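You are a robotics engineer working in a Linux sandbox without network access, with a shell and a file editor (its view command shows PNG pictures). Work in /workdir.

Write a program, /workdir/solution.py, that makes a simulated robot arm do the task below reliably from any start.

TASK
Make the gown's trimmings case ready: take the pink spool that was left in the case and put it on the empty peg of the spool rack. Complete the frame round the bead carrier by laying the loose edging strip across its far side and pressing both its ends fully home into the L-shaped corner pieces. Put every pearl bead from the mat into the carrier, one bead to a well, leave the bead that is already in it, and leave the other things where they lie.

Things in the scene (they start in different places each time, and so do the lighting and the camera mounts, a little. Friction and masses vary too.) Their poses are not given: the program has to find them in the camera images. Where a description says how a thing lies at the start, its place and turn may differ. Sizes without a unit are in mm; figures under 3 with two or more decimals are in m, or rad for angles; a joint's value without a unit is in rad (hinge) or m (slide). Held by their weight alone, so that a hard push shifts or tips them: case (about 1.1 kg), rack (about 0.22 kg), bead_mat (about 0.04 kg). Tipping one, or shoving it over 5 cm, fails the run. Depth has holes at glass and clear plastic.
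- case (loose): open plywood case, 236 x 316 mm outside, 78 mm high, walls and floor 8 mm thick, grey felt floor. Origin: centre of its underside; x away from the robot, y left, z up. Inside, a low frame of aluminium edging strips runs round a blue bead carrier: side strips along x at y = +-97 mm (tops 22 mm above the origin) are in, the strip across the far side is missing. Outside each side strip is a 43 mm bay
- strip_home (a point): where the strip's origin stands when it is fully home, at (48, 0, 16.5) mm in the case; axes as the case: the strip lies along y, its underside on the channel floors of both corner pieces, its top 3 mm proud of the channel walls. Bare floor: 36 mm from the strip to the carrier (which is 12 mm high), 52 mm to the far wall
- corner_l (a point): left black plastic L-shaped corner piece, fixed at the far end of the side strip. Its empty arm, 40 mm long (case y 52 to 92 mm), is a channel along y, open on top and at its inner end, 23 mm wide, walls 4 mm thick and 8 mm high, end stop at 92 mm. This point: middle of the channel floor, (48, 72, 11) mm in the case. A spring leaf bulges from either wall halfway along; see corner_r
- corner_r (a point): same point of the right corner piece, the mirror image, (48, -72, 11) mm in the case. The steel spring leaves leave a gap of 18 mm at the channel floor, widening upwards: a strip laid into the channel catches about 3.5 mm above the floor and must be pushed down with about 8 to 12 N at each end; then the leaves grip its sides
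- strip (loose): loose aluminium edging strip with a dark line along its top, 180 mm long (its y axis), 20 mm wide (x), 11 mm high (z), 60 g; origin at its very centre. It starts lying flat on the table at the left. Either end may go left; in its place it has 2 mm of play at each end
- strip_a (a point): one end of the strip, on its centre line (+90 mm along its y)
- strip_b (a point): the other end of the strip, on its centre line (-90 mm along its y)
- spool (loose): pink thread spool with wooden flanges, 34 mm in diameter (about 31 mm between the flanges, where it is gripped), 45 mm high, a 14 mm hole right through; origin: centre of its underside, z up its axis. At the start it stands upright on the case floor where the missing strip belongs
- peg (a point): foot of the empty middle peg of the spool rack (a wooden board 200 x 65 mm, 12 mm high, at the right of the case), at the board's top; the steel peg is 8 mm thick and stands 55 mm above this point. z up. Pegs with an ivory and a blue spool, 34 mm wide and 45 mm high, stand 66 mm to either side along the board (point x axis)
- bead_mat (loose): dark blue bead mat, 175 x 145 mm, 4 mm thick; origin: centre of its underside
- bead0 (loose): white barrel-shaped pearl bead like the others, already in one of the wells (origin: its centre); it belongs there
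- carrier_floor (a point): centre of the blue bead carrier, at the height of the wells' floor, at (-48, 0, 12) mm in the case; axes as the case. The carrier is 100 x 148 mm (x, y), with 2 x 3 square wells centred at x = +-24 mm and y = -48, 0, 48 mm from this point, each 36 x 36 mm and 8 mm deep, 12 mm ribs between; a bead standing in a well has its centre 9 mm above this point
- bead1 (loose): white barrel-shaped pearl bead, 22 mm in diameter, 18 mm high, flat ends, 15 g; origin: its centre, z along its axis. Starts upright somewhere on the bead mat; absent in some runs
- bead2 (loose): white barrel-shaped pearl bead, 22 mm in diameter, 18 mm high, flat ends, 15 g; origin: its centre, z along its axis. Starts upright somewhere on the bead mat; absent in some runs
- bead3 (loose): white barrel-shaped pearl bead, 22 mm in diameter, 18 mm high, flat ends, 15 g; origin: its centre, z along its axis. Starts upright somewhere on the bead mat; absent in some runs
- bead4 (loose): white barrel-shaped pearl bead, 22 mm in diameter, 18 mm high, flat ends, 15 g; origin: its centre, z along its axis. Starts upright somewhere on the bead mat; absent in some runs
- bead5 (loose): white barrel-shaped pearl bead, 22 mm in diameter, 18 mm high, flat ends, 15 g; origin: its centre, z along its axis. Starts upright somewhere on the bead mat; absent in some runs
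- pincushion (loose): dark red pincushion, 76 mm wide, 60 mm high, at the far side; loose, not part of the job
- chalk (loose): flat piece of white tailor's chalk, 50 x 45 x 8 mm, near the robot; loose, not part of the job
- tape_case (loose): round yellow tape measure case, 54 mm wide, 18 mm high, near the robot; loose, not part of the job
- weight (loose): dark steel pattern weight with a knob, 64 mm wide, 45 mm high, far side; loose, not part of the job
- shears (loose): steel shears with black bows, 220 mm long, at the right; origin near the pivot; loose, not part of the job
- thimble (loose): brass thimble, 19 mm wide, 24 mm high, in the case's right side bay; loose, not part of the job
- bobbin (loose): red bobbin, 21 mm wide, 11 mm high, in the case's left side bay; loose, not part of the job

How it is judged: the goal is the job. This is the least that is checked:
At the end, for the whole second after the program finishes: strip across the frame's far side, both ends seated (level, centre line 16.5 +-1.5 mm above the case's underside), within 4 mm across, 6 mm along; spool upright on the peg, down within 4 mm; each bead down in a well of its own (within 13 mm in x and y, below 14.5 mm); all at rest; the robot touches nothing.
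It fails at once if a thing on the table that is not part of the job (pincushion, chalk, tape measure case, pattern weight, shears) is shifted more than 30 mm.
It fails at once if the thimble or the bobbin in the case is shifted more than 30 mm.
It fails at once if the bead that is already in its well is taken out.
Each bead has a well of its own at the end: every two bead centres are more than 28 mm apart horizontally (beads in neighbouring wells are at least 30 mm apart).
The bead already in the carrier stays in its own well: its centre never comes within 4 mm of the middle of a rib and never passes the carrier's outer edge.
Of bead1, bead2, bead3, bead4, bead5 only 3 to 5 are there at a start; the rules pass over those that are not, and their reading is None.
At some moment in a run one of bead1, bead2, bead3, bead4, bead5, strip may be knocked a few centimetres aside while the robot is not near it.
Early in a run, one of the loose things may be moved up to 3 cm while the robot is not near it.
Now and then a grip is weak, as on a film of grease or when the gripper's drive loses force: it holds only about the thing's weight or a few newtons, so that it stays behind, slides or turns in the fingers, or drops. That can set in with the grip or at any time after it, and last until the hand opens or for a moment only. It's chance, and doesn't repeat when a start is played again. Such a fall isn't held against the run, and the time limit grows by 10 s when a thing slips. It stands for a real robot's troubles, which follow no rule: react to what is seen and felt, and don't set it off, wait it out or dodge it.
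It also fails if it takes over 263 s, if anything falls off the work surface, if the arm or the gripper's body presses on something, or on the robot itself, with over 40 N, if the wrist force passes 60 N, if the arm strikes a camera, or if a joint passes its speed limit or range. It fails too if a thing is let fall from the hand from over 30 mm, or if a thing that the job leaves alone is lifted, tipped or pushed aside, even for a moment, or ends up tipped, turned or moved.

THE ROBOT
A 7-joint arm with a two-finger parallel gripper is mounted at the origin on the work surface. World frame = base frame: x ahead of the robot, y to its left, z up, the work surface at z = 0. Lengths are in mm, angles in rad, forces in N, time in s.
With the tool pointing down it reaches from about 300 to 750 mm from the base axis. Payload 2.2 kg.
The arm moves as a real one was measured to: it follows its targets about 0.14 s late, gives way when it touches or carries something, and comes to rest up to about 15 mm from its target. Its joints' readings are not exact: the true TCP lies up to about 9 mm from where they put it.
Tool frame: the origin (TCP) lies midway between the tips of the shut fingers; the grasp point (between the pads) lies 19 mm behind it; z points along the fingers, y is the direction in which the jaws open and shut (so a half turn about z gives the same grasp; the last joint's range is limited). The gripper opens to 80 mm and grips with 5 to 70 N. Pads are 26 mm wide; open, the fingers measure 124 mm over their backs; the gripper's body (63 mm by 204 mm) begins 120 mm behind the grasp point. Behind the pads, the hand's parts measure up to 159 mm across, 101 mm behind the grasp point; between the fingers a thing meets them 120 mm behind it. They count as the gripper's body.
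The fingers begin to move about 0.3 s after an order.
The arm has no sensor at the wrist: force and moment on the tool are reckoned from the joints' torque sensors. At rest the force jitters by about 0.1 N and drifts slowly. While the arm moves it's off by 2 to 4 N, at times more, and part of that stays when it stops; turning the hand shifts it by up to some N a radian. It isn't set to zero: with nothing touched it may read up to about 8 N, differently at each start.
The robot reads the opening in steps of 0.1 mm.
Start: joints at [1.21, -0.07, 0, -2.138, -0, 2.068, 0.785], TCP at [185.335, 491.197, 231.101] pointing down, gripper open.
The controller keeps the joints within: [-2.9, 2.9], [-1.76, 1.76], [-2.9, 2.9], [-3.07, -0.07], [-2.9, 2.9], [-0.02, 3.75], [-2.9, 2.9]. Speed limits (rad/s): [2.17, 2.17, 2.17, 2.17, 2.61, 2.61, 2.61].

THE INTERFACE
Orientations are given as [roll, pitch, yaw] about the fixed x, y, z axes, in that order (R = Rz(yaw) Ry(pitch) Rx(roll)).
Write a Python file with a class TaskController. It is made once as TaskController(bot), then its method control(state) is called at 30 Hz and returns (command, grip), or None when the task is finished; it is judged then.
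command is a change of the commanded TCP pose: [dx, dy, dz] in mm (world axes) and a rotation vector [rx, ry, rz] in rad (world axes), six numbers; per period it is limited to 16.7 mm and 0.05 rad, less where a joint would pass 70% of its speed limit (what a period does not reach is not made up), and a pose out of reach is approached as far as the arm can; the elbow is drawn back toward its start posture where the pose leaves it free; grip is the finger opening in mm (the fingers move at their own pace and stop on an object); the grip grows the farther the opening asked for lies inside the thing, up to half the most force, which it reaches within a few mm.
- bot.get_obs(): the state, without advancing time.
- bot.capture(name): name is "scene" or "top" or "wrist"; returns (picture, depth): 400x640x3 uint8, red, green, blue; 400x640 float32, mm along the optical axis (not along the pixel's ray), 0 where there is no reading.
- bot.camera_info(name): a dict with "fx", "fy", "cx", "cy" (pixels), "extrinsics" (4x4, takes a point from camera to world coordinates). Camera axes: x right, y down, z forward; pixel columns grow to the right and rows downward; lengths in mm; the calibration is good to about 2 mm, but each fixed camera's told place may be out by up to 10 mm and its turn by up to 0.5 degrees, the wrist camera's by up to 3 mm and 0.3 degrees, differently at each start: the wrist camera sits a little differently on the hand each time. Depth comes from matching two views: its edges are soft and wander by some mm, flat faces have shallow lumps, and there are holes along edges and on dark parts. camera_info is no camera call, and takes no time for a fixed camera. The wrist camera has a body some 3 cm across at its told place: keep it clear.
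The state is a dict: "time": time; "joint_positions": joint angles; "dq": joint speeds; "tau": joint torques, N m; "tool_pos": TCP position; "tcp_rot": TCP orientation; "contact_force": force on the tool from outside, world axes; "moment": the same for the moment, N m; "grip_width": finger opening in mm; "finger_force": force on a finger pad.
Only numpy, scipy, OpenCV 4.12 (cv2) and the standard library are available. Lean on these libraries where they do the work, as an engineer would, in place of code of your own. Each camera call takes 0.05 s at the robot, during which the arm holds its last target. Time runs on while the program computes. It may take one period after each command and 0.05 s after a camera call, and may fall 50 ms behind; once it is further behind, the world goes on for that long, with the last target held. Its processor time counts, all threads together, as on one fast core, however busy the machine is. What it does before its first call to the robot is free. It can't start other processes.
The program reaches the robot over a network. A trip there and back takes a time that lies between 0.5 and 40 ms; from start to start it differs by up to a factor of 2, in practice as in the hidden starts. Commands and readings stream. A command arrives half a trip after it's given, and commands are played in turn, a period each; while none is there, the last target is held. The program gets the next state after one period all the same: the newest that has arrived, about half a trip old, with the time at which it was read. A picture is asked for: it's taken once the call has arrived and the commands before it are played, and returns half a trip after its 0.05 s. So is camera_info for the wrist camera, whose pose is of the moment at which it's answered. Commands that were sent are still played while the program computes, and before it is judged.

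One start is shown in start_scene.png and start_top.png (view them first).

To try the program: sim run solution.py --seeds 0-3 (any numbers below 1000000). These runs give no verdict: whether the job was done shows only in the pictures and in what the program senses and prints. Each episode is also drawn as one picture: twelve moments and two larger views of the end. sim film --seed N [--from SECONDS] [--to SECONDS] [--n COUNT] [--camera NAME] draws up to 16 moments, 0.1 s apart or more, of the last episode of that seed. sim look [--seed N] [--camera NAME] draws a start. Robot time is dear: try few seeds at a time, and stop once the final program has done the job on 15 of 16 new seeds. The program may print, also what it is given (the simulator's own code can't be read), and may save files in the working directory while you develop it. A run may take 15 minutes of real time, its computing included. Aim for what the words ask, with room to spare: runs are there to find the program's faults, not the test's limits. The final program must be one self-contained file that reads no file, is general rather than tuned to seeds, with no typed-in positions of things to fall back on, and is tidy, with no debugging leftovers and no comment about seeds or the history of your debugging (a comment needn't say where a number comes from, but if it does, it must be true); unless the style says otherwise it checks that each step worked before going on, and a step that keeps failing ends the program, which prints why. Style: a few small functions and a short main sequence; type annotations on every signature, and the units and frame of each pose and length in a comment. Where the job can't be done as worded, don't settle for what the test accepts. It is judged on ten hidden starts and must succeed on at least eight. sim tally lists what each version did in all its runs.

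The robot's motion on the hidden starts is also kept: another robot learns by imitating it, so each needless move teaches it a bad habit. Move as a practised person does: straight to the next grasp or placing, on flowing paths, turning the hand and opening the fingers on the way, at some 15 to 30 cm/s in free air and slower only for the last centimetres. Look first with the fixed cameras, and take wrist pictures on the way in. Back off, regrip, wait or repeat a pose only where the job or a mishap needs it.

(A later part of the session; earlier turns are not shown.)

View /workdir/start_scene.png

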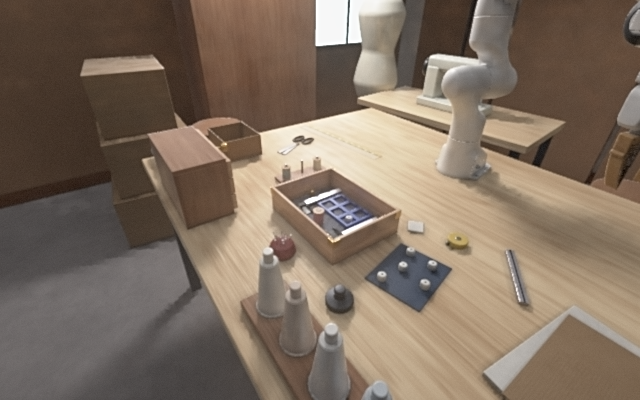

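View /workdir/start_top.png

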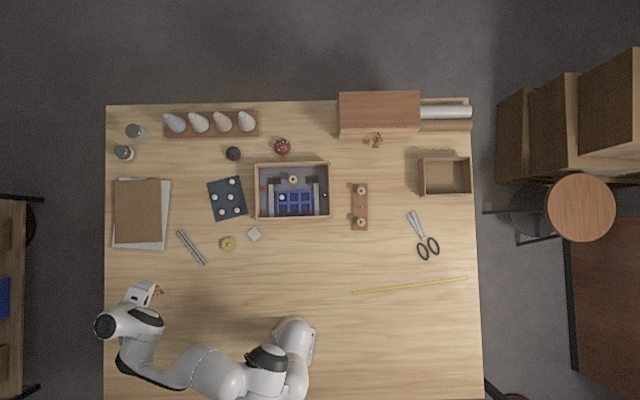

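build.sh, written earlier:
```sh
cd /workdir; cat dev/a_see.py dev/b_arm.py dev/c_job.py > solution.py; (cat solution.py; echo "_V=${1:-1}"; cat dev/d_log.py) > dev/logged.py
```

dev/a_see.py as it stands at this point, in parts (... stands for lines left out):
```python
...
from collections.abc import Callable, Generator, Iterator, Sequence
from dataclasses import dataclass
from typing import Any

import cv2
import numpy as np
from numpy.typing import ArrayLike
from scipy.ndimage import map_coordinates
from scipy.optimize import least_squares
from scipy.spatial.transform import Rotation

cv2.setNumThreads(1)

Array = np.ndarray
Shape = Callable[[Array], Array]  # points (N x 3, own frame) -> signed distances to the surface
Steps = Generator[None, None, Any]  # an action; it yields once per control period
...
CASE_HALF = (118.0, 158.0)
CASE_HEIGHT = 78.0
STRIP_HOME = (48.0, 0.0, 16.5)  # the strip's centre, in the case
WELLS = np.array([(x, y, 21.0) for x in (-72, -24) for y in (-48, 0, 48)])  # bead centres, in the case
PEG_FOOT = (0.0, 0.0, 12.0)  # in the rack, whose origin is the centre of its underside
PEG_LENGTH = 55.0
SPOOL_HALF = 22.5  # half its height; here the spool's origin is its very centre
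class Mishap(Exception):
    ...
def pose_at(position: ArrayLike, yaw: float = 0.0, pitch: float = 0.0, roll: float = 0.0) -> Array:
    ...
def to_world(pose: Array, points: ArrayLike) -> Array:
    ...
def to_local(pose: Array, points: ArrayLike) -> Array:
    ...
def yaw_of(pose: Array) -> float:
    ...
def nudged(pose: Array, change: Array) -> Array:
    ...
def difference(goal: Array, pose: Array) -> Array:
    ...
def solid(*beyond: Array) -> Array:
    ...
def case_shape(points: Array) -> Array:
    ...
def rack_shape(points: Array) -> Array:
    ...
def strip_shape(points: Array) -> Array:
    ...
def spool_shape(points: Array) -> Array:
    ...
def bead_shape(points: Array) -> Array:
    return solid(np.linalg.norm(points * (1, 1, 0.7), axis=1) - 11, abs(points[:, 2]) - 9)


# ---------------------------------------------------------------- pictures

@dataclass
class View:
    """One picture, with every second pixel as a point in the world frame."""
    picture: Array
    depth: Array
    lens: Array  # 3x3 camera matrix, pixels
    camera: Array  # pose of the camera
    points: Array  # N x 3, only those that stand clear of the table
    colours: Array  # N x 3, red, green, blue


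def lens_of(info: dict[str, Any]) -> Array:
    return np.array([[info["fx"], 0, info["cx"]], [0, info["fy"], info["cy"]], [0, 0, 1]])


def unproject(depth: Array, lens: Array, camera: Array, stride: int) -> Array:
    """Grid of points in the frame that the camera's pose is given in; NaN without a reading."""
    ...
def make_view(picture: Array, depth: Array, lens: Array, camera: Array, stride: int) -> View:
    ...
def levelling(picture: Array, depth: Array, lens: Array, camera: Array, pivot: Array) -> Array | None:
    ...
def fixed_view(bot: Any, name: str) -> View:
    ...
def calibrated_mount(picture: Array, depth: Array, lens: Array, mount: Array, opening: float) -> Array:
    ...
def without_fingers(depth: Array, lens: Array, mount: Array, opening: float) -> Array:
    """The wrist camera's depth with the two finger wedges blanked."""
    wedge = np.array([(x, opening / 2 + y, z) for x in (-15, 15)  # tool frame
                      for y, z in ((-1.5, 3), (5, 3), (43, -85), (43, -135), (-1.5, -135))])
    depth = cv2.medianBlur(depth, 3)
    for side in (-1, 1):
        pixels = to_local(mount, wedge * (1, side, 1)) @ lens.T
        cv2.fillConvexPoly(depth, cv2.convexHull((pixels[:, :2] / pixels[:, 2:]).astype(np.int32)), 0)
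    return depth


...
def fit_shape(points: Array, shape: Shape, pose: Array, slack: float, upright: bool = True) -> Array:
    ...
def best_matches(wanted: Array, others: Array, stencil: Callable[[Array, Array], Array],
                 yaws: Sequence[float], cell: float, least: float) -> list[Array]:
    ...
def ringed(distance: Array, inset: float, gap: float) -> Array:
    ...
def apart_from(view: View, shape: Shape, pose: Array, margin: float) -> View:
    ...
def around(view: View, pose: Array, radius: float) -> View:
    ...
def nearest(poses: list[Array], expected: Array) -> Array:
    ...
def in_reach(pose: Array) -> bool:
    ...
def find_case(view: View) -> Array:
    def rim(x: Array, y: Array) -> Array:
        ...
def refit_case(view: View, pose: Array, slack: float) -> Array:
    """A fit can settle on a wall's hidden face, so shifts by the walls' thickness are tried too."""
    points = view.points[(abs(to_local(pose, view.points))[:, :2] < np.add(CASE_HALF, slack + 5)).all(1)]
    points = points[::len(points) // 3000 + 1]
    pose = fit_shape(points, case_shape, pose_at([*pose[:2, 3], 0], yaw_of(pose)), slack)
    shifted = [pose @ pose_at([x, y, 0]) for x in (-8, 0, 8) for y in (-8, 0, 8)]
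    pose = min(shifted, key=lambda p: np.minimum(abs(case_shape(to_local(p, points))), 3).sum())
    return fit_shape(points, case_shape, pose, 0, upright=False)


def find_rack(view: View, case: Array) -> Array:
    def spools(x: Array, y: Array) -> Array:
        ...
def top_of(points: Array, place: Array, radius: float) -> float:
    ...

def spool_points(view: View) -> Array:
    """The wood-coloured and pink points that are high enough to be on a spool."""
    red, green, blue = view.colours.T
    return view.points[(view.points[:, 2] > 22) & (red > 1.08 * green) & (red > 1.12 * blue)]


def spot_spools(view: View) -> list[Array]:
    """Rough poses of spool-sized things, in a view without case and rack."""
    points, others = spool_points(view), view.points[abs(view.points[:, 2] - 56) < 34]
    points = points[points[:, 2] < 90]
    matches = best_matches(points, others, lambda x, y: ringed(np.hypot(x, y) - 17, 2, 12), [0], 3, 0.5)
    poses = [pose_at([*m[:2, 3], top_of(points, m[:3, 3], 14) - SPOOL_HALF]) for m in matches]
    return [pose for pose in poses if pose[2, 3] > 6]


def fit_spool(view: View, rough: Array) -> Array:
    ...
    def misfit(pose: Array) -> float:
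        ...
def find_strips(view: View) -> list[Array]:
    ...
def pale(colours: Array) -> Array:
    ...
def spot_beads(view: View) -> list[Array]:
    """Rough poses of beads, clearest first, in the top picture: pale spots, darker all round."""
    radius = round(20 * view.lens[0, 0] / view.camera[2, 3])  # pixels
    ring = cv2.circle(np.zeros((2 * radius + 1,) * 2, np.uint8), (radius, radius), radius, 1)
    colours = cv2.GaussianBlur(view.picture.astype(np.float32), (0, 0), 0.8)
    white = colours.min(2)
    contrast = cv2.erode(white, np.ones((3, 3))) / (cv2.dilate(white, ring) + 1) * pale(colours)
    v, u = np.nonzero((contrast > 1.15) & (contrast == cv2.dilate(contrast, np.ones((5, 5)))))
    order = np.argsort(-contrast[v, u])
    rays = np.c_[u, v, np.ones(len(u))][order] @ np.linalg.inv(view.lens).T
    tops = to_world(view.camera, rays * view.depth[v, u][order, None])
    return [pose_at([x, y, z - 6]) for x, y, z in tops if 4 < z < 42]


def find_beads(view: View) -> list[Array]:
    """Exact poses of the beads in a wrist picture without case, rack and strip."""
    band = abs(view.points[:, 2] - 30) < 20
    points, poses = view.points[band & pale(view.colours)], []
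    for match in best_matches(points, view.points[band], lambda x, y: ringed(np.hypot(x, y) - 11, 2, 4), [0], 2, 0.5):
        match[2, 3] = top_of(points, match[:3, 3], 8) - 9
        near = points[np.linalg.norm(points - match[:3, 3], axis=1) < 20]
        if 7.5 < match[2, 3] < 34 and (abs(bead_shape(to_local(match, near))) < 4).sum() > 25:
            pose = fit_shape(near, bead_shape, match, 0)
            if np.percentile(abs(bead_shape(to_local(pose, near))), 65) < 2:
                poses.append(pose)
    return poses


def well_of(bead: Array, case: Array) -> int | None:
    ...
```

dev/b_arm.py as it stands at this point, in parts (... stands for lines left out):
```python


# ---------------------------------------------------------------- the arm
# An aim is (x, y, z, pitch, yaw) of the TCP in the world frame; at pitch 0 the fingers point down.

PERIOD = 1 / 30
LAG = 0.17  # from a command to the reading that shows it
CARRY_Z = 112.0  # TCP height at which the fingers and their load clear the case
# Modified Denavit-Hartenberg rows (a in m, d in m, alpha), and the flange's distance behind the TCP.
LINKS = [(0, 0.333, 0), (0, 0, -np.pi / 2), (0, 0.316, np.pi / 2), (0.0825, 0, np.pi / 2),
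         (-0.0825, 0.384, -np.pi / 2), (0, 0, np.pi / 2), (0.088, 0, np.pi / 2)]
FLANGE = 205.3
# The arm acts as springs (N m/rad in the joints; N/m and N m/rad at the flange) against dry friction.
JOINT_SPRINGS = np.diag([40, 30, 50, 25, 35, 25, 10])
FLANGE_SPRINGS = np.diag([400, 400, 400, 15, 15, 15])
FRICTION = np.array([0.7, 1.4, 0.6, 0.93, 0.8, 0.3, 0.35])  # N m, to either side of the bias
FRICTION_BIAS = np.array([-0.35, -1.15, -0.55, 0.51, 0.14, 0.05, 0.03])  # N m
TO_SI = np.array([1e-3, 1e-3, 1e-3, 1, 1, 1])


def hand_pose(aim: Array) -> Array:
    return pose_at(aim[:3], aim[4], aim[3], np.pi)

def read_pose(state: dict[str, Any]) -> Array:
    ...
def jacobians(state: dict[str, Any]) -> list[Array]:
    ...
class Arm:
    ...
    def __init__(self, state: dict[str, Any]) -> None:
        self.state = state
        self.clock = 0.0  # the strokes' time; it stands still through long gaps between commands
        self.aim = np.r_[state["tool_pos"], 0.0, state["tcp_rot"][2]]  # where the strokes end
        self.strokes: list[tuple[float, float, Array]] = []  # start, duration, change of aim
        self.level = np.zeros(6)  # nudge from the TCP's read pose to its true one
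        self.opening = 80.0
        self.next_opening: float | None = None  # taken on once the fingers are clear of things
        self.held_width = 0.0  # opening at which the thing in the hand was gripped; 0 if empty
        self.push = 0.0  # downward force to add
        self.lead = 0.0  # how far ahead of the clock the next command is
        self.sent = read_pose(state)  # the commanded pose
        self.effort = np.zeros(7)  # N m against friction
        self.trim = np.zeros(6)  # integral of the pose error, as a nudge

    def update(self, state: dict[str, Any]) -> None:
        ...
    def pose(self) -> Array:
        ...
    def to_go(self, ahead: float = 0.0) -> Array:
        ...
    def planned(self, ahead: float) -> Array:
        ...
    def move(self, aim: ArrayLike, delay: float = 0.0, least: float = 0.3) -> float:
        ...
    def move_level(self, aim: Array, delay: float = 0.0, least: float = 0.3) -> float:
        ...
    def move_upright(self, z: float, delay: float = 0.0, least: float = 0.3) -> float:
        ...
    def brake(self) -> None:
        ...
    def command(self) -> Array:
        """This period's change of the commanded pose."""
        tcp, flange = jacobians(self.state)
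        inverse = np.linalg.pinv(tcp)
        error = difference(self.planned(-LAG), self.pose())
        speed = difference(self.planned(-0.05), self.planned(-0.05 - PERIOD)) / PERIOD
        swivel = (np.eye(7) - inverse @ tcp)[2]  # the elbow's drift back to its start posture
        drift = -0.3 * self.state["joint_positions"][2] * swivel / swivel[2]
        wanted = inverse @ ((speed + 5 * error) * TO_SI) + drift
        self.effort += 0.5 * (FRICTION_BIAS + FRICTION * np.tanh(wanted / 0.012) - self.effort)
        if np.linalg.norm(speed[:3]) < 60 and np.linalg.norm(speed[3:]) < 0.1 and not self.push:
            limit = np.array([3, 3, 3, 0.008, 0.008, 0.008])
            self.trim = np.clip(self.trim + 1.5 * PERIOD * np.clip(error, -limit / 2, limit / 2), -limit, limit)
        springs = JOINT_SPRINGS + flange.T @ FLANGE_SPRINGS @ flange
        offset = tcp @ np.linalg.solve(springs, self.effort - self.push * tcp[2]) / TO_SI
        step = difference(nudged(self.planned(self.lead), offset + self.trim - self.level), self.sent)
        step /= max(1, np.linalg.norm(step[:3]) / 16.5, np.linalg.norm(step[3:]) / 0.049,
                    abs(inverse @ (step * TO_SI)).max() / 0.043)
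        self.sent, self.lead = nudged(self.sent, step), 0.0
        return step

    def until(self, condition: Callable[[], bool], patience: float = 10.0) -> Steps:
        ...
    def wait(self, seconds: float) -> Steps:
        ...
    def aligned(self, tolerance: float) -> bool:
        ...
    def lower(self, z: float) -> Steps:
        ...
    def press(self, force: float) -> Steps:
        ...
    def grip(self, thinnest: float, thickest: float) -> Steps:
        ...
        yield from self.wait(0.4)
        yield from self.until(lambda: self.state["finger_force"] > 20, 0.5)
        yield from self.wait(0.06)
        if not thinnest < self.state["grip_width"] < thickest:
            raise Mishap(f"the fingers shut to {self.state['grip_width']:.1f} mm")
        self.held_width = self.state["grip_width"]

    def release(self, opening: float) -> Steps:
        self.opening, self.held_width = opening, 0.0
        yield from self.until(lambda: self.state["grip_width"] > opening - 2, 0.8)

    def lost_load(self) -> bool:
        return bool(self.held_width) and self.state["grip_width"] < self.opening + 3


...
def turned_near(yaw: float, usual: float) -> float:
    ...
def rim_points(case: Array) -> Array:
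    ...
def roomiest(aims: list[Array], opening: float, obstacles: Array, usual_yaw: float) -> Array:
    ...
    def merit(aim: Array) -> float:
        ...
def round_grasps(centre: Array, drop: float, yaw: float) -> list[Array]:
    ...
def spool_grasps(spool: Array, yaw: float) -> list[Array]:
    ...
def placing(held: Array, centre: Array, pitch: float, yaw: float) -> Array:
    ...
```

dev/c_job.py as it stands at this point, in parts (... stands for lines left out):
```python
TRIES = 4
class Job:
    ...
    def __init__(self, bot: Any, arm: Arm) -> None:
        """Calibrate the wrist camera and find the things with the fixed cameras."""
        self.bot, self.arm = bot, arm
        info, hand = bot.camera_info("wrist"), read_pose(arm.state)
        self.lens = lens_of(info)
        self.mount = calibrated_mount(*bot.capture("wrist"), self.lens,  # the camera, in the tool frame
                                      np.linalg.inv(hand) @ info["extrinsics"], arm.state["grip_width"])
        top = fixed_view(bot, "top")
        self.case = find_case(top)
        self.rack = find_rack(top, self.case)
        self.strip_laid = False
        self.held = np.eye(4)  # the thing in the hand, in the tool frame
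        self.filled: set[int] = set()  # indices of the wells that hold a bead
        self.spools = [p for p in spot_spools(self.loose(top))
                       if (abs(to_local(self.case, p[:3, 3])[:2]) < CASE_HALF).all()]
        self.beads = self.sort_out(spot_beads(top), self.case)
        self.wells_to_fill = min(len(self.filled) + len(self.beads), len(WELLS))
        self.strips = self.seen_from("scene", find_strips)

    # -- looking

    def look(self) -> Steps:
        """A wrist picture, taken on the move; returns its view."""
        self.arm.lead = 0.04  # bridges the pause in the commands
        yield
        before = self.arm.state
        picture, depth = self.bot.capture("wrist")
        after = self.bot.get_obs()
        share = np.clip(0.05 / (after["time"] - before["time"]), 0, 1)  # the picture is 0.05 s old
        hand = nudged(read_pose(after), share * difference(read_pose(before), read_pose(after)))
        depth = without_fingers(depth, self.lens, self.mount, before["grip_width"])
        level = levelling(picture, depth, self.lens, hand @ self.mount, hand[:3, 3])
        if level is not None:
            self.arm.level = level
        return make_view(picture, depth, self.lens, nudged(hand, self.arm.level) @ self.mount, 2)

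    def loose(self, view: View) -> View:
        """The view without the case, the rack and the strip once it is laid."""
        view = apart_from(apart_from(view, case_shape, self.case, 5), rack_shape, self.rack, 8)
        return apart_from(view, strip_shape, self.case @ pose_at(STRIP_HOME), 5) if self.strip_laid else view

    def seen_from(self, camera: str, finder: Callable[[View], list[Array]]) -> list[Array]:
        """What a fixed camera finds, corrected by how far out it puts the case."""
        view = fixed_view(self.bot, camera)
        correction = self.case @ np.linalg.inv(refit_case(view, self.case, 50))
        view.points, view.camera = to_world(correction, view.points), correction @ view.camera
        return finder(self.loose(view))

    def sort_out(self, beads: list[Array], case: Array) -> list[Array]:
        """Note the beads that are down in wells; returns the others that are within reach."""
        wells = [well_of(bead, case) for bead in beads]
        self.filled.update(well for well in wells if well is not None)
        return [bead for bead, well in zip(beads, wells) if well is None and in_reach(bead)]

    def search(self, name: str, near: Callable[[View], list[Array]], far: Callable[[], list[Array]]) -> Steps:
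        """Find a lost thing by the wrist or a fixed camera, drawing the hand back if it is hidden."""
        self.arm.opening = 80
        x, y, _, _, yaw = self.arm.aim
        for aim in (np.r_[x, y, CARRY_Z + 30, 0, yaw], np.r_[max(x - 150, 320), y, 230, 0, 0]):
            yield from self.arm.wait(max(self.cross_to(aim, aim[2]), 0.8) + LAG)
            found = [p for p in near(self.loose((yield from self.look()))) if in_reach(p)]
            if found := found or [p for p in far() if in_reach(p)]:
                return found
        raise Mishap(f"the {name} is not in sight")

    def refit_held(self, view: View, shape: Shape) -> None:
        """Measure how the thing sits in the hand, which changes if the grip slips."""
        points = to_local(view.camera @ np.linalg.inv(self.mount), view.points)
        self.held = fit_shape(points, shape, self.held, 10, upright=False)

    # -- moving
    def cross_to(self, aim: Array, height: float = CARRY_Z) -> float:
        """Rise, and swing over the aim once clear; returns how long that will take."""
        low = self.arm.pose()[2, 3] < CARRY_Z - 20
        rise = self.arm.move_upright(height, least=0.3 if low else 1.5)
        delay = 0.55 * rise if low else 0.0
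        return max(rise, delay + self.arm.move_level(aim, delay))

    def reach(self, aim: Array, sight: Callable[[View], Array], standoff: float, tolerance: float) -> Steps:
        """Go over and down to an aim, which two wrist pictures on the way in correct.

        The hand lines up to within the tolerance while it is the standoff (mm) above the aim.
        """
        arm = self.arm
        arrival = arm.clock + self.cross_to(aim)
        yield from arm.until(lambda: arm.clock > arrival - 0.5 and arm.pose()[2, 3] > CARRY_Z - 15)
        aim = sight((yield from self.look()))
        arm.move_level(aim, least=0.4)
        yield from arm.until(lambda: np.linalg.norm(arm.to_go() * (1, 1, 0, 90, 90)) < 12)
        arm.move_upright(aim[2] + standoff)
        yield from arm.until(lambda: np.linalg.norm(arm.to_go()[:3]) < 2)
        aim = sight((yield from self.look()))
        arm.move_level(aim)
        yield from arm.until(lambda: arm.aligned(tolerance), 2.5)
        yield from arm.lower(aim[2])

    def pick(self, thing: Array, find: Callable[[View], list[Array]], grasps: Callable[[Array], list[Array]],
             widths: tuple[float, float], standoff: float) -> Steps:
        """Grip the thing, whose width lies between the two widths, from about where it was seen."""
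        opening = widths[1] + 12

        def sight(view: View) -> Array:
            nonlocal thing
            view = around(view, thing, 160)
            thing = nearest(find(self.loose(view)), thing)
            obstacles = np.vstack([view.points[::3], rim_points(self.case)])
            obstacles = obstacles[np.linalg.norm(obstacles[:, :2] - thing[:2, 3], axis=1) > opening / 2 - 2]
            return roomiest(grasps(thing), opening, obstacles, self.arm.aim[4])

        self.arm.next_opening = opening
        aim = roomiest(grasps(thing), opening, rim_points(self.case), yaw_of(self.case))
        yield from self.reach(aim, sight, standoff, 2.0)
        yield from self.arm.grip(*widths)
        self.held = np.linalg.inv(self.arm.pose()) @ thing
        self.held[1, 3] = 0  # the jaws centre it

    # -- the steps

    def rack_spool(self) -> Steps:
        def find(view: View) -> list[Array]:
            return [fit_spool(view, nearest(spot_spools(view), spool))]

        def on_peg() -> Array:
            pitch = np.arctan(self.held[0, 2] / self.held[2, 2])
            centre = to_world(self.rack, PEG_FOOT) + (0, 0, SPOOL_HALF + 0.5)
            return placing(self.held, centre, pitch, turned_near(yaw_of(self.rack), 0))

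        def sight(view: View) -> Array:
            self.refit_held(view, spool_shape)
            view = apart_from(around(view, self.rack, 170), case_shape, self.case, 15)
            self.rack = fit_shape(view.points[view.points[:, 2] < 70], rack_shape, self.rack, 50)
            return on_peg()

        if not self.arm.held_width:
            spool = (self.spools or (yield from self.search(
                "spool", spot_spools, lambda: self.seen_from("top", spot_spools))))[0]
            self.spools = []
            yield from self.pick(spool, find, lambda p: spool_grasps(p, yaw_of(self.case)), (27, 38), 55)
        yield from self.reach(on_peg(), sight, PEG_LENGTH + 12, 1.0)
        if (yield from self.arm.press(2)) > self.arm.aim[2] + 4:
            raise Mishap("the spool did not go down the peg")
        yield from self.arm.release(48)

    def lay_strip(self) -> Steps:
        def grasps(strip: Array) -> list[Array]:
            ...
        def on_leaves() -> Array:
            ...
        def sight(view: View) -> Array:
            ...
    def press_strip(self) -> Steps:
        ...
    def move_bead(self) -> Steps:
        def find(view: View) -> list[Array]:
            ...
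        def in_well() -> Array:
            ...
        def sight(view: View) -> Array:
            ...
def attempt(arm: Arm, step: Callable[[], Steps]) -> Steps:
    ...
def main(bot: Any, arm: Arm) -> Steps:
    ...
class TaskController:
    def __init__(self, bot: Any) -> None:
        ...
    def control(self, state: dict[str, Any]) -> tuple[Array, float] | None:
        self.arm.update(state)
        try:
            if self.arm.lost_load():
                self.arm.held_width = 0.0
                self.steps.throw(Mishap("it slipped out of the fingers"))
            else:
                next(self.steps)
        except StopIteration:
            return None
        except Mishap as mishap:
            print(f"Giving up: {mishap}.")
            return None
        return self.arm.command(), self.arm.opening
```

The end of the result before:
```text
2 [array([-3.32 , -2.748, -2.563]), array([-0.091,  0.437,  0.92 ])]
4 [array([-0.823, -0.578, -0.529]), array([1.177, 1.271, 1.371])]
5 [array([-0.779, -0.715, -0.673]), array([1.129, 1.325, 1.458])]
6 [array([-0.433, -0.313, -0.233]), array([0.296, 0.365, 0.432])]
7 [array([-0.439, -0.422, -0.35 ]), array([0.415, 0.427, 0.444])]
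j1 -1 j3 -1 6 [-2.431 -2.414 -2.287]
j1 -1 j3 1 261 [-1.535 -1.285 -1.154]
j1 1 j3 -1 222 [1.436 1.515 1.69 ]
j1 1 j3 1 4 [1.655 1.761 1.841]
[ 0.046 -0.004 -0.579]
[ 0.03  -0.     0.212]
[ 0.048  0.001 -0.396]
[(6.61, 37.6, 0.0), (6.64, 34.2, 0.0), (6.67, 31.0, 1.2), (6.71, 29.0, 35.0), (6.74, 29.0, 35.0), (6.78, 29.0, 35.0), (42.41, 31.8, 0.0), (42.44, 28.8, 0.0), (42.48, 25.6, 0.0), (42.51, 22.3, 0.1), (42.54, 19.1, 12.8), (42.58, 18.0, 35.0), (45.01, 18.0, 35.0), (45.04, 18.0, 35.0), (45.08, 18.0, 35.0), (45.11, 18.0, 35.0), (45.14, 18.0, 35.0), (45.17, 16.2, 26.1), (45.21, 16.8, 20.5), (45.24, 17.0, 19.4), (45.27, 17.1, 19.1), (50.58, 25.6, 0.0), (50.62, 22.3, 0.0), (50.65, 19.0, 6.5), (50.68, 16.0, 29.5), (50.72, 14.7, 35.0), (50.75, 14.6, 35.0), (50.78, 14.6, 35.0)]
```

```bash
cd /workdir; cat > dev/ed.py <<'E'
def edit(f,*pairs):
    f='/workdir/dev/'+f;s=open(f).read()
    for a,b in zip(pairs[::2],pairs[1::2]):
        if isinstance(a,tuple):
            i=s.index(a[0]);j=s.index(a[1],i) if a[1] else len(s);s=s[:i]+b+s[j:]
        else:
            assert a in s,a;s=s.replace(a,b)
    open(f,'w').write(s)
E
cd dev; python3 - <<'E'
from ed import edit
edit('a_see.py',
'from scipy.ndimage import map_coordinates\n','',
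'"""One picture, with every second pixel as a point in the world frame."""','"""One picture, and its pixels as points in the world frame."""',
'''    """The wrist camera's depth with the two finger wedges blanked."""''','''    """The wrist camera's depth with the two finger wedges and the smeared edges blanked."""''',
'''    depth = cv2.medianBlur(depth, 3)
    for side''','''    depth = cv2.medianBlur(depth, 3)
    depth[cv2.morphologyEx(depth, cv2.MORPH_GRADIENT, np.ones((3, 3))) > 0.05 * depth] = 0
    for side''',
'''    pose = fit_shape(points, case_shape, pose_at([*pose[:2, 3], 0], yaw_of(pose)), slack)''','''    pose = fit_shape(points, case_shape, pose, slack)''',
'''    return fit_shape(points, case_shape, pose, 0, upright=False)''','''    pose = fit_shape(points, case_shape, pose, 0, upright=False)
    return pose_at([*pose[:2, 3], 0], yaw_of(pose))''',
('    rays = np.c_[u, v','\n\ndef find_beads'),'''    rays = np.c_[u, v, np.ones(len(u))][order] @ np.linalg.inv(view.lens).T @ view.camera[:3, :3].T
    depths, origin = view.depth[v, u][order], view.camera[:3, 3]
    low = (depths == 0) | (abs(origin[2] + rays[:, 2] * depths - 20) < 25)
    return [pose_at(origin + ray * (18 - origin[2]) / ray[2]) for ray in rays[low]]
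''',
'''    return [pose for pose in poses if pose[2, 3] > 6]''','''    return [pose for pose in poses if pose[2, 3] > 6 and not deep_red(around(view, pose, 17).colours)]''',
'''def spot_spools(''','''def deep_red(colours: Array) -> bool:
    red, green, _ = np.median(colours, axis=0)
    return red > 1.85 * green


def spot_spools(''')
open('a_see.py','a').write('''

def on_peg(spool: Array, rack: Array) -> bool:
    x, y, z = to_local(rack, spool[:3, 3]) - PEG_FOOT
    return np.hypot(x, y) < 12 and abs(z - SPOOL_HALF) < 3


def strip_rise(strip: Array, case: Array) -> float:
    """How far (mm) the strip's higher end is above home; infinite unless it lies in both channels."""
    ends = to_local(case, to_world(strip, [(0, -80, 0), (0, 80, 0)])) - STRIP_HOME
    return ends[:, 2].max() if abs(ends[:, 0]).max() < 2.5 and abs(ends[:, 1].mean()) < 4 else np.inf
''')
edit('b_arm.py',
'LAG = 0.17','LAG = 0.2',
'[0.7, 1.4, 0.6, 0.93, 0.8, 0.3, 0.35]','[1.38, 1.45, 0.6, 0.92, 0.88, 0.31, 0.38]',
'[-0.35, -1.15, -0.55, 0.51, 0.14, 0.05, 0.03]','[0.11, -1.17, -0.55, 0.4, 0.2, 0.035, 0.01]',
'self.planned(-0.05), self.planned(-0.05 - PERIOD)','self.planned(-2 * PERIOD), self.planned(-3 * PERIOD)',
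('    def grip(','    def release'),'''    def grip(self, width: float) -> Steps:
        """Shut the fingers on a thing of about this width, which sinks some mm into the pads."""
        opening, self.opening = self.opening, width - 9
        yield from self.wait(0.4)
        yield from self.until(lambda: self.state["finger_force"] > 10, 0.6)
        shut_to = self.state["grip_width"]
        if not self.opening + 1 < shut_to < width + 4:
            yield from self.release(opening)
            raise Mishap(f"the fingers shut to {shut_to:.1f} mm")
        self.holding = True

''',
'self.held_width = 0.0  # opening at which the thing in the hand was gripped; 0 if empty','self.holding = False',
'self.opening, self.held_width = opening, 0.0','self.opening, self.holding = opening, False',
'bool(self.held_width) and self.state["grip_width"] < self.opening + 3','self.holding and self.state["grip_width"] < self.opening + 0.6')
edit('c_job.py',
('        self.spools = [p','    # -- looking'),'''        self.spool = next((p for p in spot_spools(self.loose(around(top, self.case, 140)))), None)
        self.beads = sorted(self.sort_out(spot_beads(top)), key=lambda p: -p[1, 3])
        self.wells_to_fill = min(len(self.filled) + len(self.beads), len(WELLS))
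        self.strip = next(iter(self.seen_from("scene", find_strips)), None)

''',
('        if level is not None:','    def loose'),'''        if level is None:
            level = self.arm.level
        elif abs(after["tool_pos"][2] - before["tool_pos"][2]) < 4:  # else the timing blurs the height
            self.arm.level = level
        return make_view(picture, depth, self.lens, nudged(hand, level) @ self.mount, 2)

''',
('    def sort_out','    def refit_held'),'''    def sort_out(self, beads: list[Array]) -> list[Array]:
        """Note the beads that are down in wells; returns the others that are within reach."""
        wells = [well_of(bead, self.case) for bead in beads]
        self.filled.update(well for well in wells if well is not None)
        return [bead for bead, well in zip(beads, wells) if well is None and in_reach(bead)]

    def search(self, near: Finder, camera: str, far: Finder) -> Steps:
        """Find a lost thing by the wrist or a fixed camera, drawing the hand back if it is hidden."""
        x, y, _, _, yaw = self.arm.aim
        self.arm.next_opening = 80
        for aim in (np.r_[x, y, CARRY_Z, 0, yaw], np.r_[max(x - 130, 330), y, 220, 0, 0]):
            yield from self.arm.wait(self.cross_to(aim, aim[2]) + 0.5)
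            view = self.loose((yield from self.look()))
            if found := list(filter(in_reach, near(view))) or list(filter(in_reach, self.seen_from(camera, far))):
                return min(found, key=lambda p: np.hypot(p[0, 3] - x, p[1, 3] - y))
        raise Mishap("no camera finds it")

''',
'Callable[[View], list[Array]]','Finder',
'''        rise = self.arm.move_upright(height, least=0.3 if low else 1.5)
        delay = 0.55 * rise if low else 0.0
        return max(rise, delay + self.arm.move_level(aim, delay))''','''        rise = self.arm.move_upright(height)
        return max(rise, 0.55 * rise + self.arm.move_level(aim, 0.55 * rise))''',
'''        low = self.arm.pose()[2, 3] < CARRY_Z - 20
''','''        if self.arm.pose()[2, 3] > CARRY_Z - 15:
            return self.arm.move(np.r_[aim[:2], height, aim[3:]])
''',
'''        arm.move_upright(aim[2] + standoff)
        yield from arm.until(lambda: np.linalg.norm(arm.to_go()[:3]) < 2)
''','''        yield from arm.wait(0.6 * arm.move_upright(aim[2] + standoff))
''',
'''widths: tuple[float, float], standoff''','''width: float, standoff''',
'''Grip the thing, whose width lies between the two widths, from about where it was seen."""
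        opening = widths[1] + 12''','''Grip a thing of the given width (mm) that was last seen at the given pose."""
        opening = width + 16''',
'standoff, 2.0)','standoff, 2.5)','grip(*widths)','grip(width)',
('    def rack_spool','class TaskController'),'''    def rack_spool(self, spool: Array | None) -> Steps:
        def find(view: View) -> list[Array]:
            return [fit_spool(view, nearest(spot_spools(view), spool))]

        def over_peg() -> Array:
            pitch = np.arctan(self.held[0, 2] / self.held[2, 2])
            centre = to_world(self.rack, PEG_FOOT) + (0, 0, SPOOL_HALF + 0.5)
            return placing(self.held, centre, pitch, turned_near(yaw_of(self.rack), 0))

        def sight(view: View) -> Array:
            self.refit_held(view, spool_shape)
            view = apart_from(around(view, self.rack, 170), case_shape, self.case, 15)
            self.rack = fit_shape(view.points[view.points[:, 2] < 70], rack_shape, self.rack, 50)
            return over_peg()

        if not self.arm.holding:
            if spool is None:
                spool = yield from self.search(spot_spools, "top", spot_spools)
            if on_peg(spool, self.rack):
                return
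            yield from self.pick(spool, find, lambda p: spool_grasps(p, yaw_of(self.case)), 33, 55)
        yield from self.reach(over_peg(), sight, PEG_LENGTH + 12, 1.0)
        yield from self.arm.seat(2, 3)
        yield from self.arm.release(48)
        peg = to_world(self.rack, PEG_FOOT)
        if abs(top_of((yield from self.look()).points, peg, 15) - peg[2] - 2 * SPOOL_HALF) > 3:
            raise Mishap("the spool is not seen down on its peg")

    def fit_strip(self, strip: Array | None) -> Steps:
        def grasps(pose: Array) -> list[Array]:
            return [np.r_[pose[:3, 3] - (0, 0, 3), 0, turned_near(yaw_of(pose) + np.pi / 2, 0.9)]]

        def on_leaves() -> Array:
            pitch = -np.arctan(self.held[2, 1] / self.held[0, 1])
            centre = to_world(self.case, STRIP_HOME) + (0, 0, 3.5)
            return placing(self.held, centre, pitch, yaw_of(self.case) + np.pi / 2)

        def sight(view: View) -> Array:
            self.refit_held(apart_from(view, case_shape, self.case, 5), strip_shape)
            return on_leaves()

        self.strip_laid = False
        if not self.arm.holding:
            if strip is None:
                strip = yield from self.search(find_strips, "scene", find_strips)
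            if strip_rise(strip, self.case) > 6:
                yield from self.pick(strip, find_strips, grasps, 20, 35)
        if self.arm.holding:
            yield from self.reach(on_leaves(), sight, 20, 0.7)
            yield from self.arm.seat(6, 1)
            yield from self.arm.release(29)
        for side in (-1, 1):
            yield from self.press_end(side)
        self.strip_laid = True

    def press_end(self, side: int) -> Steps:
        """Press the strip's left (+1) or right (-1) end home with the shut fingertips."""
        arm = self.arm
        top = to_world(self.case, np.add(STRIP_HOME, (0, 68 * side, 5.5)))
        aim = np.r_[top, 0, yaw_of(self.case) + np.pi / 2]
        if arm.aim[2] > CASE_HEIGHT:
            arm.opening = 0
            yield from arm.wait(self.cross_to(aim))
        duration = max(arm.move_upright(top[2] + 16), 0.15 + arm.move_level(aim, 0.15))
        yield from arm.wait(0.2)
        arm.opening = 0
        yield from arm.wait(duration - 0.3)
        yield from arm.lower(top[2] + 1)
        proud = (yield from arm.press(21)) - top[2]
        if proud > 1.2:
            raise Mishap(f"an end of the strip stays {proud:.1f} mm too high")

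    def seat_bead(self, bead: Array | None) -> Steps:
        def find(view: View) -> list[Array]:
            return self.sort_out(find_beads(view))

        def unknown(finder: Finder) -> Finder:
            return lambda view: [p for p in finder(view) if well_of(p, self.case) not in self.filled]

        def next_well() -> int:
            if len(self.filled) == len(WELLS):
                raise Mishap("no well is free")
            return min(set(range(len(WELLS))) - self.filled)

        def in_well() -> Array:
            return placing(self.held, to_world(self.case, WELLS[next_well()]) + (0, 0, 1.5), 0, yaw_of(self.case))

        def sight(view: View) -> Array:
            find(self.loose(around(view, self.case, 130)))
            return in_well()

        if not self.arm.holding:
            if bead is None:
                bead = yield from self.search(unknown(find_beads), "top", unknown(spot_beads))
            if not self.sort_out([bead]):
                return
            yield from self.pick(bead, find, lambda p: round_grasps(p[:3, 3], 4, yaw_of(self.case)), 22, 35)
        yield from self.reach(in_well(), sight, 28, 2.0)
        yield from self.arm.release(28)
        well = to_world(self.case, WELLS[next_well()])
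        if not 6 < top_of((yield from self.look()).points, well, 10) - well[2] < 15:
            raise Mishap("the bead is not seen down in its well")
        self.filled.add(next_well())

    def inspect(self) -> Steps:
        """Lift the hand clear and look the work over; returns a step still to do, or None."""
        yield from self.arm.wait(self.cross_to(np.r_[self.arm.aim[:3], 0, yaw_of(self.case)]) + LAG)
        view = yield from self.look()
        self.case = refit_case(view, self.case, 10)
        strip = fit_shape(apart_from(view, case_shape, self.case, 3).points, strip_shape,
                          self.case @ pose_at(STRIP_HOME), 10, upright=False)
        if strip_rise(strip, self.case) > 1.2:
            return self.fit_strip, strip
        if len(self.filled) < len(WELLS):
            for bead in self.sort_out(find_beads(self.loose(view)) + self.seen_from("top", spot_beads)):
                return self.seat_bead, bead
        return None


def attempt(arm: Arm, step: Callable[[Array | None], Steps], seen_at: Array | None) -> Steps:
    """Run a step on the thing seen at a pose; after a mishap the step has to find it anew."""
    for tries_left in reversed(range(TRIES)):
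        try:
            return (yield from step(seen_at))
        except Mishap as mishap:
            if not tries_left:
                raise Mishap(f"{step.__name__} failed {TRIES} times, last because {mishap}") from mishap
            print(f"{arm.state['time']:.1f} s, {step.__name__}: {mishap}; trying again")
            arm.brake()
            seen_at = None


def main(bot: Any, arm: Arm) -> Steps:
    job = Job(bot, arm)
    yield from attempt(arm, job.rack_spool, job.spool)
    yield from attempt(arm, job.fit_strip, job.strip)
    while len(job.filled) < job.wells_to_fill:
        yield from attempt(arm, job.seat_bead, job.beads.pop() if job.beads else None)
    for _ in range(TRIES):
        left_over = yield from job.inspect()
        if left_over is None:
            print(f"Done: spool on its peg, strip home, {len(job.filled)} beads in the carrier.")
            return
        yield from attempt(arm, *left_over)
    raise Mishap("the last look keeps finding something left to do")


''',
'self.arm.held_width = 0.0','self.arm.holding = False',
'aim = sight((yield from self.look()))','aim = sight((yield from self.look_ahead(aim)))',
'    def loose(','''    def look_ahead(self, aim: Array) -> Steps:
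        """A wrist picture on the way to an aim; the case is measured anew if the aim is in it."""
        view = yield from self.look()
        if (abs(to_local(self.case, aim[:3])[:2]) < CASE_HALF).all():
            self.case = refit_case(view, self.case, 50)
        return view

    def loose(''')
edit('a_see.py','def lens_of','Finder = Callable[[View], list[Array]]  # the poses of the things of one kind in a view\n\n\ndef lens_of')
edit('b_arm.py','    def grip(','''    def seat(self, force: float, allowance: float) -> Steps:
        """Check that the load is down, to within the allowance (mm); lean on it if it is not."""
        yield from self.until(lambda: self.pose()[2, 3] < self.aim[2] + allowance, 0.4)
        if self.pose()[2, 3] > self.aim[2] + allowance and (yield from self.press(force)) > self.aim[2] + allowance:
            raise Mishap("it caught on the way down")

    def grip(''')
edit('d_log.py','_ctl=Task','''_sr=strip_rise
def strip_rise(s,c):
    e=to_local(c,to_world(s,[(0,-90,0),(0,90,0)]))-STRIP_HOME
    if abs(e[:,0]).max()<10 and abs(e[:,1].mean())<20:print('   strip ends',e.ravel())
    return _sr(s,c)
_ctl=Task''')
E
cd ..; sh dev/build.sh; sim run dev/logged.py --seeds 1-2
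```

```text
seed 1: stopped at 99.57 s: the program stopped with an error, or used up its computing time (99.57 s, 0.78 s of it while the program computed)
  peaks (forces smoothed over 0.04 s; joint_speed as a share of its limit): {'wrist_N': 16.8, 'joint_speed': 0.49}
  printed:
    Traceback (most recent call last):
      File "/workdir/dev/logged.py", line 978, in ctl
        _L.pop('job',0);_pk.dump(_L,open('data/run_%s.pkl'%self.tag,'wb'));print('tag',self.tag)
                        ~~~~~~~~^^^^^^^^^^^^^^^^^^^^^^^^^^^^^^^^^^^^^^^^^^
    OSError: [Errno 27] File too large
    3.7 0 pick [534.8 -66.3  11.6   0.  175.3] held [0. 0. 0.] lev [-2.2  4.3  5.6] 15ms
    4.4 1 pick [533.3 -64.8  11.6   0.  179.2] held [0. 0. 0.] lev [-2.2  4.3  5.6] 21ms
       down 5.6 [-0.6 -0.2  3.9 -1.3  0.1 -0.3]
    7.8 2 rack_spool [ 389.5 -380.7   15.6   -5.4  -27. ] held [  0.7  -0.4 -19.4] lev [-2.5  7.4  2.4] 21ms
    8.4 3 rack_spool [ 388.4 -381.1   15.6   -1.    -0.1] held [  0.7  -0.7 -19.4] lev [-2.5  7.4  2.4] 23ms
       down 10.4 [-0.2  0.2  3.7 -0.2  2.   0.7]
    14.5 5 pick [ 362.5  306.2    2.4    0.  2407.2] held [  0.7  -0.7 -19.4] lev [-2.3  3.2  9.9] 77ms
    15.3 6 pick [ 399.1  274.5    2.5    0.  2410.1] held [  0.7  -0.7 -19.4] lev [-2.3  3.2  9.9] 63ms
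       down 16.6 [ 0.4 -0.5  8.8 -1.1 -2.7  0.8]
    19.0 7 fit_strip [ 513.7  -55.3   16.9    2.2 1750.8] held [ 0.2 -0.5 -3.1] lev [-2.4  5.9  7.7] 12ms
    19.7 8 fit_strip [ 512.8  -55.1   16.9    2.6 1751.2] held [-0.4 -0.3 -3.1] lev [-2.4  5.9  7.7] 8ms
       down 20.9 [ 1.   0.4  9.7  2.6 -3.1 -0.7]
       23.8 press 21: z 21.8 over aim -1.2 [-0.8  1.  -0.3  1.   2.3  2.8]
       26.2 press 21: z 21.8 over aim -1.2 [-0.5 -0.1 -0.4  0.5  1.3 -3. ]
    28.3 9 pick [534.9 264.7   9.3   0.  180.4] held [-0.4 -0.3 -3.1] lev [-2.8  2.8  8.1] 10ms
    28.9 10 pick [535.3 265.3   9.2   0.  180.4] held [-0.4 -0.3 -3.1] lev [-2.8  2.8  8.1] 12ms
       down 29.7 [0.1 0.5 5.4 1.2 0.2 0.7]
    30.8 s, seat_bead: it slipped out of the fingers; trying again
    31.9 12 pick [535.4 264.2   9.1   0.  180.4] held [ 0.3  0.  -4.6] lev [-3.1  1.3  8.5] 11ms
    32.3 13 pick [535.5 264.1   9.1   0.  180.4] held [ 0.3  0.  -4.6] lev [-3.1  1.3  8.5] 13ms
       down 33.0 [-0.1  0.7  5.4  0.9 -0.1  0.9]
    35.7 14 seat_bead [ 401.8 -123.5   18.     0.   179.2] held [ 0.5  0.  -4.5] lev [-2.2  5.1  5.4] 9ms
    36.4 15 seat_bead [ 402.  -123.9   18.     0.   179.8] held [ 0.5  0.  -4.5] lev [-2.2  5.1  5.4] 9ms
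       down 37.0 [-0.7  1.6  7.9  2.2 -3.6  0.6]
    39.9 17 pick [564.2 330.    9.1   0.  179.8] held [ 0.5  0.  -4.5] lev [-3.1  2.   8.8] 14ms
    40.6 18 pick [565.2 330.3   9.1   0.  179.8] held [ 0.5  0.  -4.5] lev [-3.1  2.   8.8] 11ms
       down 41.4 [ 0.2  0.4  7.  -0.5 -1.4  1.5]
    44.3 19 seat_bead [393.4 -77.2  17.9   0.  179.6] held [-0.1  0.  -4.6] lev [-2.2  4.6  5.9] 13ms
    44.9 20 seat_bead [394.2 -75.8  17.9   0.  178. ] held [-0.1  0.  -4.6] lev [-2.2  4.6  5.9] 12ms
       down 45.5 [-0.8  1.3  8.5  4.6 -2.7 -1.8]
    48.5 22 pick [603.7 383.3   8.8   0.  178. ] held [-0.1  0.  -4.6] lev [-3.4  2.   8.7] 21ms
    49.3 23 pick [604. 382.   9.   0. 178.] held [-0.1  0.  -4.6] lev [-3.4  2.   8.7] 21ms
       down 50.2 [ 0.8 -0.6  6.7 -3.6 -3.7  0.6]
    53.2 24 seat_bead [386.2 -27.8  18.2   0.  179.1] held [-0.2  0.  -4.3] lev [-2.2  3.8  6.4] 17ms
    53.8 25 seat_bead [386.3 -27.8  18.2   0.  178.3] held [-0.2  0.  -4.3] lev [-2.2  3.8  6.4] 16ms
       down 54.4 [-1.1  0.4  8.9  6.  -1.4 -1.9]
    57.1 27 pick [595.4 287.9   9.2   0.  178.3] held [-0.2  0.  -4.3] lev [-3.1  1.1  8.8] 8ms
    58.0 28 pick [595.7 287.7   9.2   0.  178.3] held [-0.2  0.  -4.3] lev [-3.1  1.1  8.8] 12ms
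       down 58.9 [ 0.6  0.1  5.   0.1 -0.6 -0. ]
    61.6 29 seat_bead [ 450.1 -114.9   18.4    0.   176.9] held [-0.5  0.  -4.1] lev [-2.4  5.3  5.4] 8ms
    62.3 30 seat_bead [ 449.7 -115.4   18.4    0.   178.8] held [-0.5  0.  -4.1] lev [-2.4  5.3  5.4] 12ms
       down 62.9 [-1.   1.1  6.7  2.2  0.   0.9]
       strip ends [  0.6 -87.9   1.9  -1.3  92.1   1.5]
       strip ends [  0.6 -87.9   1.9  -1.3  92.1   1.5]
       68.6 press 21: z 21.2 over aim -1.8 [ 0.1 -0.1 -0.2 -1.4  0.2 -0.2]
       71.1 press 21: z 20.8 over aim -2.2 [-0.6 -0.4 -0.8  0.1  1.6 -1.7]
       strip ends [ -1.3 -90.5   1.7  -0.8  89.5   1.7]
       strip ends [ -1.3 -90.5   1.7  -0.8  89.5   1.7]
       78.1 press 21: z 21.2 over aim -1.8 [ 0.3 -0.2 -0.2 -0.9 -0.7 -1.4]
       80.6 press 21: z 20.8 over aim -2.2 [-0.4 -0.2 -0.8  0.6  1.1 -2.1]
       strip ends [ -1.3 -89.9   1.7  -0.8  90.1   1.8]
       strip ends [ -1.3 -89.9   1.7  -0.8  90.1   1.8]
       87.6 press 21: z 21.2 over aim -1.8 [ 0.5 -0.2 -0.2 -0.9 -1.  -1.6]
       90.1 press 21: z 20.8 over aim -2.2 [-0.4 -0.1 -0.8  0.7  1.  -2.2]
       strip ends [ -1.3 -89.5   1.7  -1.4  90.5   1.7]
       strip ends [ -1.3 -89.5   1.7  -1.4  90.5   1.7]
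       97.1 press 21: z 21.2 over aim -1.8 [ 0.3 -0.2 -0.2 -0.9 -0.7 -1.5]
       99.6 press 21: z 20.8 over aim -2.2 [-0.4 -0.1 -0.8  0.8  0.9 -2.4]
    Giving up: the last look keeps finding something left to do.
seed 2: ran (90.24 s, 1.18 s of it while the program computed)
  peaks (forces smoothed over 0.04 s; joint_speed as a share of its limit): {'wrist_N': 22.19, 'joint_speed': 0.49}
  printed:
    4.7 0 pick [ 505.3 -239.3   11.7    0.  -169.3] held [0. 0. 0.] lev [-1.8  9.4  4.9] 17ms
    5.3 1 pick [ 504.7 -238.3   11.6    0.  -167.3] held [0. 0. 0.] lev [-1.8  9.4  4.9] 20ms
       down 6.3 [-0.7  0.3  3.8 -1.1  1.2  1.4]
    8.3 2 rack_spool [ 408.5 -506.4   15.7   -8.3  -80.1] held [  0.7   0.3 -19.3] lev [-2.4 12.1  1.5] 24ms
    8.9 3 rack_spool [ 408.3 -503.8   15.7   -8.9  -68.2] held [  0.7   0.4 -19.3] lev [-2.4 12.1  1.5] 19ms
       down 10.4 [0.2 0.3 2.9 0.2 0.  2. ]
    15.0 5 pick [ 459.4  261.5    2.5    0.  1804.2] held [  0.7   0.4 -19.3] lev [-1.7  2.4 12.4] 76ms
    15.6 6 pick [ 459.7  259.7    2.5    0.  1785.3] held [  0.7   0.4 -19.3] lev [-1.7  2.4 12.4] 58ms
       down 16.4 [ 0.9 -2.3  7.8 -1.8 -3.3 -2.1]
    19.6 7 fit_strip [ 502.4 -246.7   17.1    5.7 1405.3] held [ 1.8  0.3 -2.9] lev [-1.9  8.   8.1] 8ms
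    20.3 8 fit_strip [ 500.3 -247.    17.1    5.4 1403.6] held [ 2.3  1.9 -2.9] lev [-1.9  8.   8.1] 11ms
       down 21.4 [ 1.   0.2 10.   2.4 -3.9  0.7]
       24.3 press 21: z 21.4 over aim -1.6 [-1.6 -0.  -0.4  1.5  3.   0.5]
       26.8 press 21: z 22.3 over aim -0.7 [-1.1 -0.   0.   0.9  2.  -2. ]
    28.9 9 pick [ 605.9   82.9    9.2    0.  -167.2] held [ 2.3  1.9 -2.9] lev [-2.2  8.5  8.9] 15ms
    29.5 10 pick [ 604.7   81.6    9.4    0.  -167.2] held [ 2.3  1.9 -2.9] lev [-2.2  8.5  8.9] 12ms
       down 30.5 [ 0.3 -0.3  7.7  0.7 -2.6 -2. ]
    33.2 11 seat_bead [ 375.3 -274.2   18.2    0.  -167.4] held [-0.6  0.  -4.3] lev [-1.6 10.4  4.3] 8ms
    33.9 12 seat_bead [ 376.2 -272.5   18.2    0.  -167.6] held [-0.6  0.  -4.3] lev [-1.6 10.4  4.3] 12ms
       down 34.5 [-0.4  2.1  6.8  1.4 -1.   2.8]
    37.2 14 pick [ 546.2  113.4    9.3    0.  -167.6] held [-0.6  0.  -4.3] lev [-1.9  7.8  7.9] 15ms
    37.8 15 pick [ 547.1  113.1    9.3    0.  -167.6] held [-0.6  0.  -4.3] lev [-1.9  7.8  7.9] 13ms
       down 38.5 [-0.1 -0.9  6.2 -1.1 -0.9  0.5]
    41.0 16 seat_bead [ 383.3 -226.9   18.1    0.  -167.1] held [-0.   0.  -4.4] lev [-1.5  9.6  5.2] 13ms
    41.7 17 seat_bead [ 383.9 -225.    18.1    0.  -167.5] held [-0.   0.  -4.4] lev [-1.5  9.6  5.2] 13ms
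       down 42.4 [ 0.9  1.1  9.2  1.3 -3.9 -0.6]
    45.2 19 pick [ 662.5  114.6    9.     0.  -167.5] held [-0.   0.  -4.4] lev [-2.4  8.2  8.5] 11ms
    45.8 20 pick [ 661.7  113.2    9.     0.  -167.5] held [-0.   0.  -4.4] lev [-2.4  8.2  8.5] 10ms
       down 46.5 [ 0.8 -0.9  4.8 -1.9  0.5  0.1]
    49.1 21 seat_bead [ 393.2 -177.8   18.5    0.  -167.1] held [-0.8  0.  -4. ] lev [-1.6  9.8  5.6] 14ms
    49.8 22 seat_bead [ 393.2 -177.6   18.5    0.  -168.2] held [-0.8  0.  -4. ] lev [-1.6  9.8  5.6] 16ms
       down 50.4 [-0.6  1.3  7.3  3.1 -2.  -2.3]
    53.0 24 pick [ 579.9  166.4    9.1    0.  -168.2] held [-0.8  0.  -4. ] lev [-2.1  7.2  8.6] 8ms
    53.6 25 pick [ 580.4  166.8    9.1    0.  -168.2] held [-0.8  0.  -4. ] lev [-2.1  7.2  8.6] 8ms
       down 54.3 [ 0.5 -0.8  5.5 -0.7 -0.3  1.4]
    57.3 26 seat_bead [ 422.6 -282.2   17.6    0.  -167.4] held [-0.   0.  -4.9] lev [-1.8 10.6  4.2] 8ms
    57.9 27 seat_bead [ 422.8 -280.6   17.6    0.  -167.6] held [-0.   0.  -4.9] lev [-1.8 10.6  4.2] 16ms
       down 58.5 [ 0.3  1.9  6.1  1.4 -0.6 -0.1]
       strip ends [ -0.6 -87.9   1.8  -0.7  92.1   1.8]
       strip ends [ -0.6 -87.9   1.8  -0.7  92.1   1.8]
       64.3 press 21: z 21.9 over aim -1.1 [ 1.5  0.7  0.1 -0.7 -3.2  0. ]
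       66.8 press 21: z 22.6 over aim -0.4 [-1.  -0.5  0.4  0.8  1.8 -4.3]
       strip ends [  0.2 -89.3   1.8  -0.7  90.7   1.8]
       strip ends [  0.2 -89.3   1.8  -0.7  90.7   1.8]
       73.8 press 21: z 21.5 over aim -1.5 [ 0.9 -0.2 -0.3 -2.  -2.1 -1.2]
       76.2 press 21: z 21.5 over aim -1.5 [-0.7 -0.3 -0.8  0.8  1.2 -3.7]
       strip ends [  0.5 -88.6   3.2  -1.   91.4   0. ]
       strip ends [  0.5 -88.6   3.2  -1.   91.4   0. ]
       83.2 press 21: z 21.4 over aim -1.6 [-0.6  0.  -0.6  0.1  1.5 -2.2]
       85.7 press 21: z 21.3 over aim -1.7 [-0.9 -0.2 -0.9  1.   1.8 -3.5]
       strip ends [  0.6 -88.2   0.2  -1.4  91.7  -0.1]
    Done: spool on its peg, strip home, 5 beads in the carrier.
    tag 455731
seed 1 drawn, picture: /workdir/pics/film_30_1.png
seed 2 drawn, picture: /workdir/pics/film_30_2.png
2 run
```

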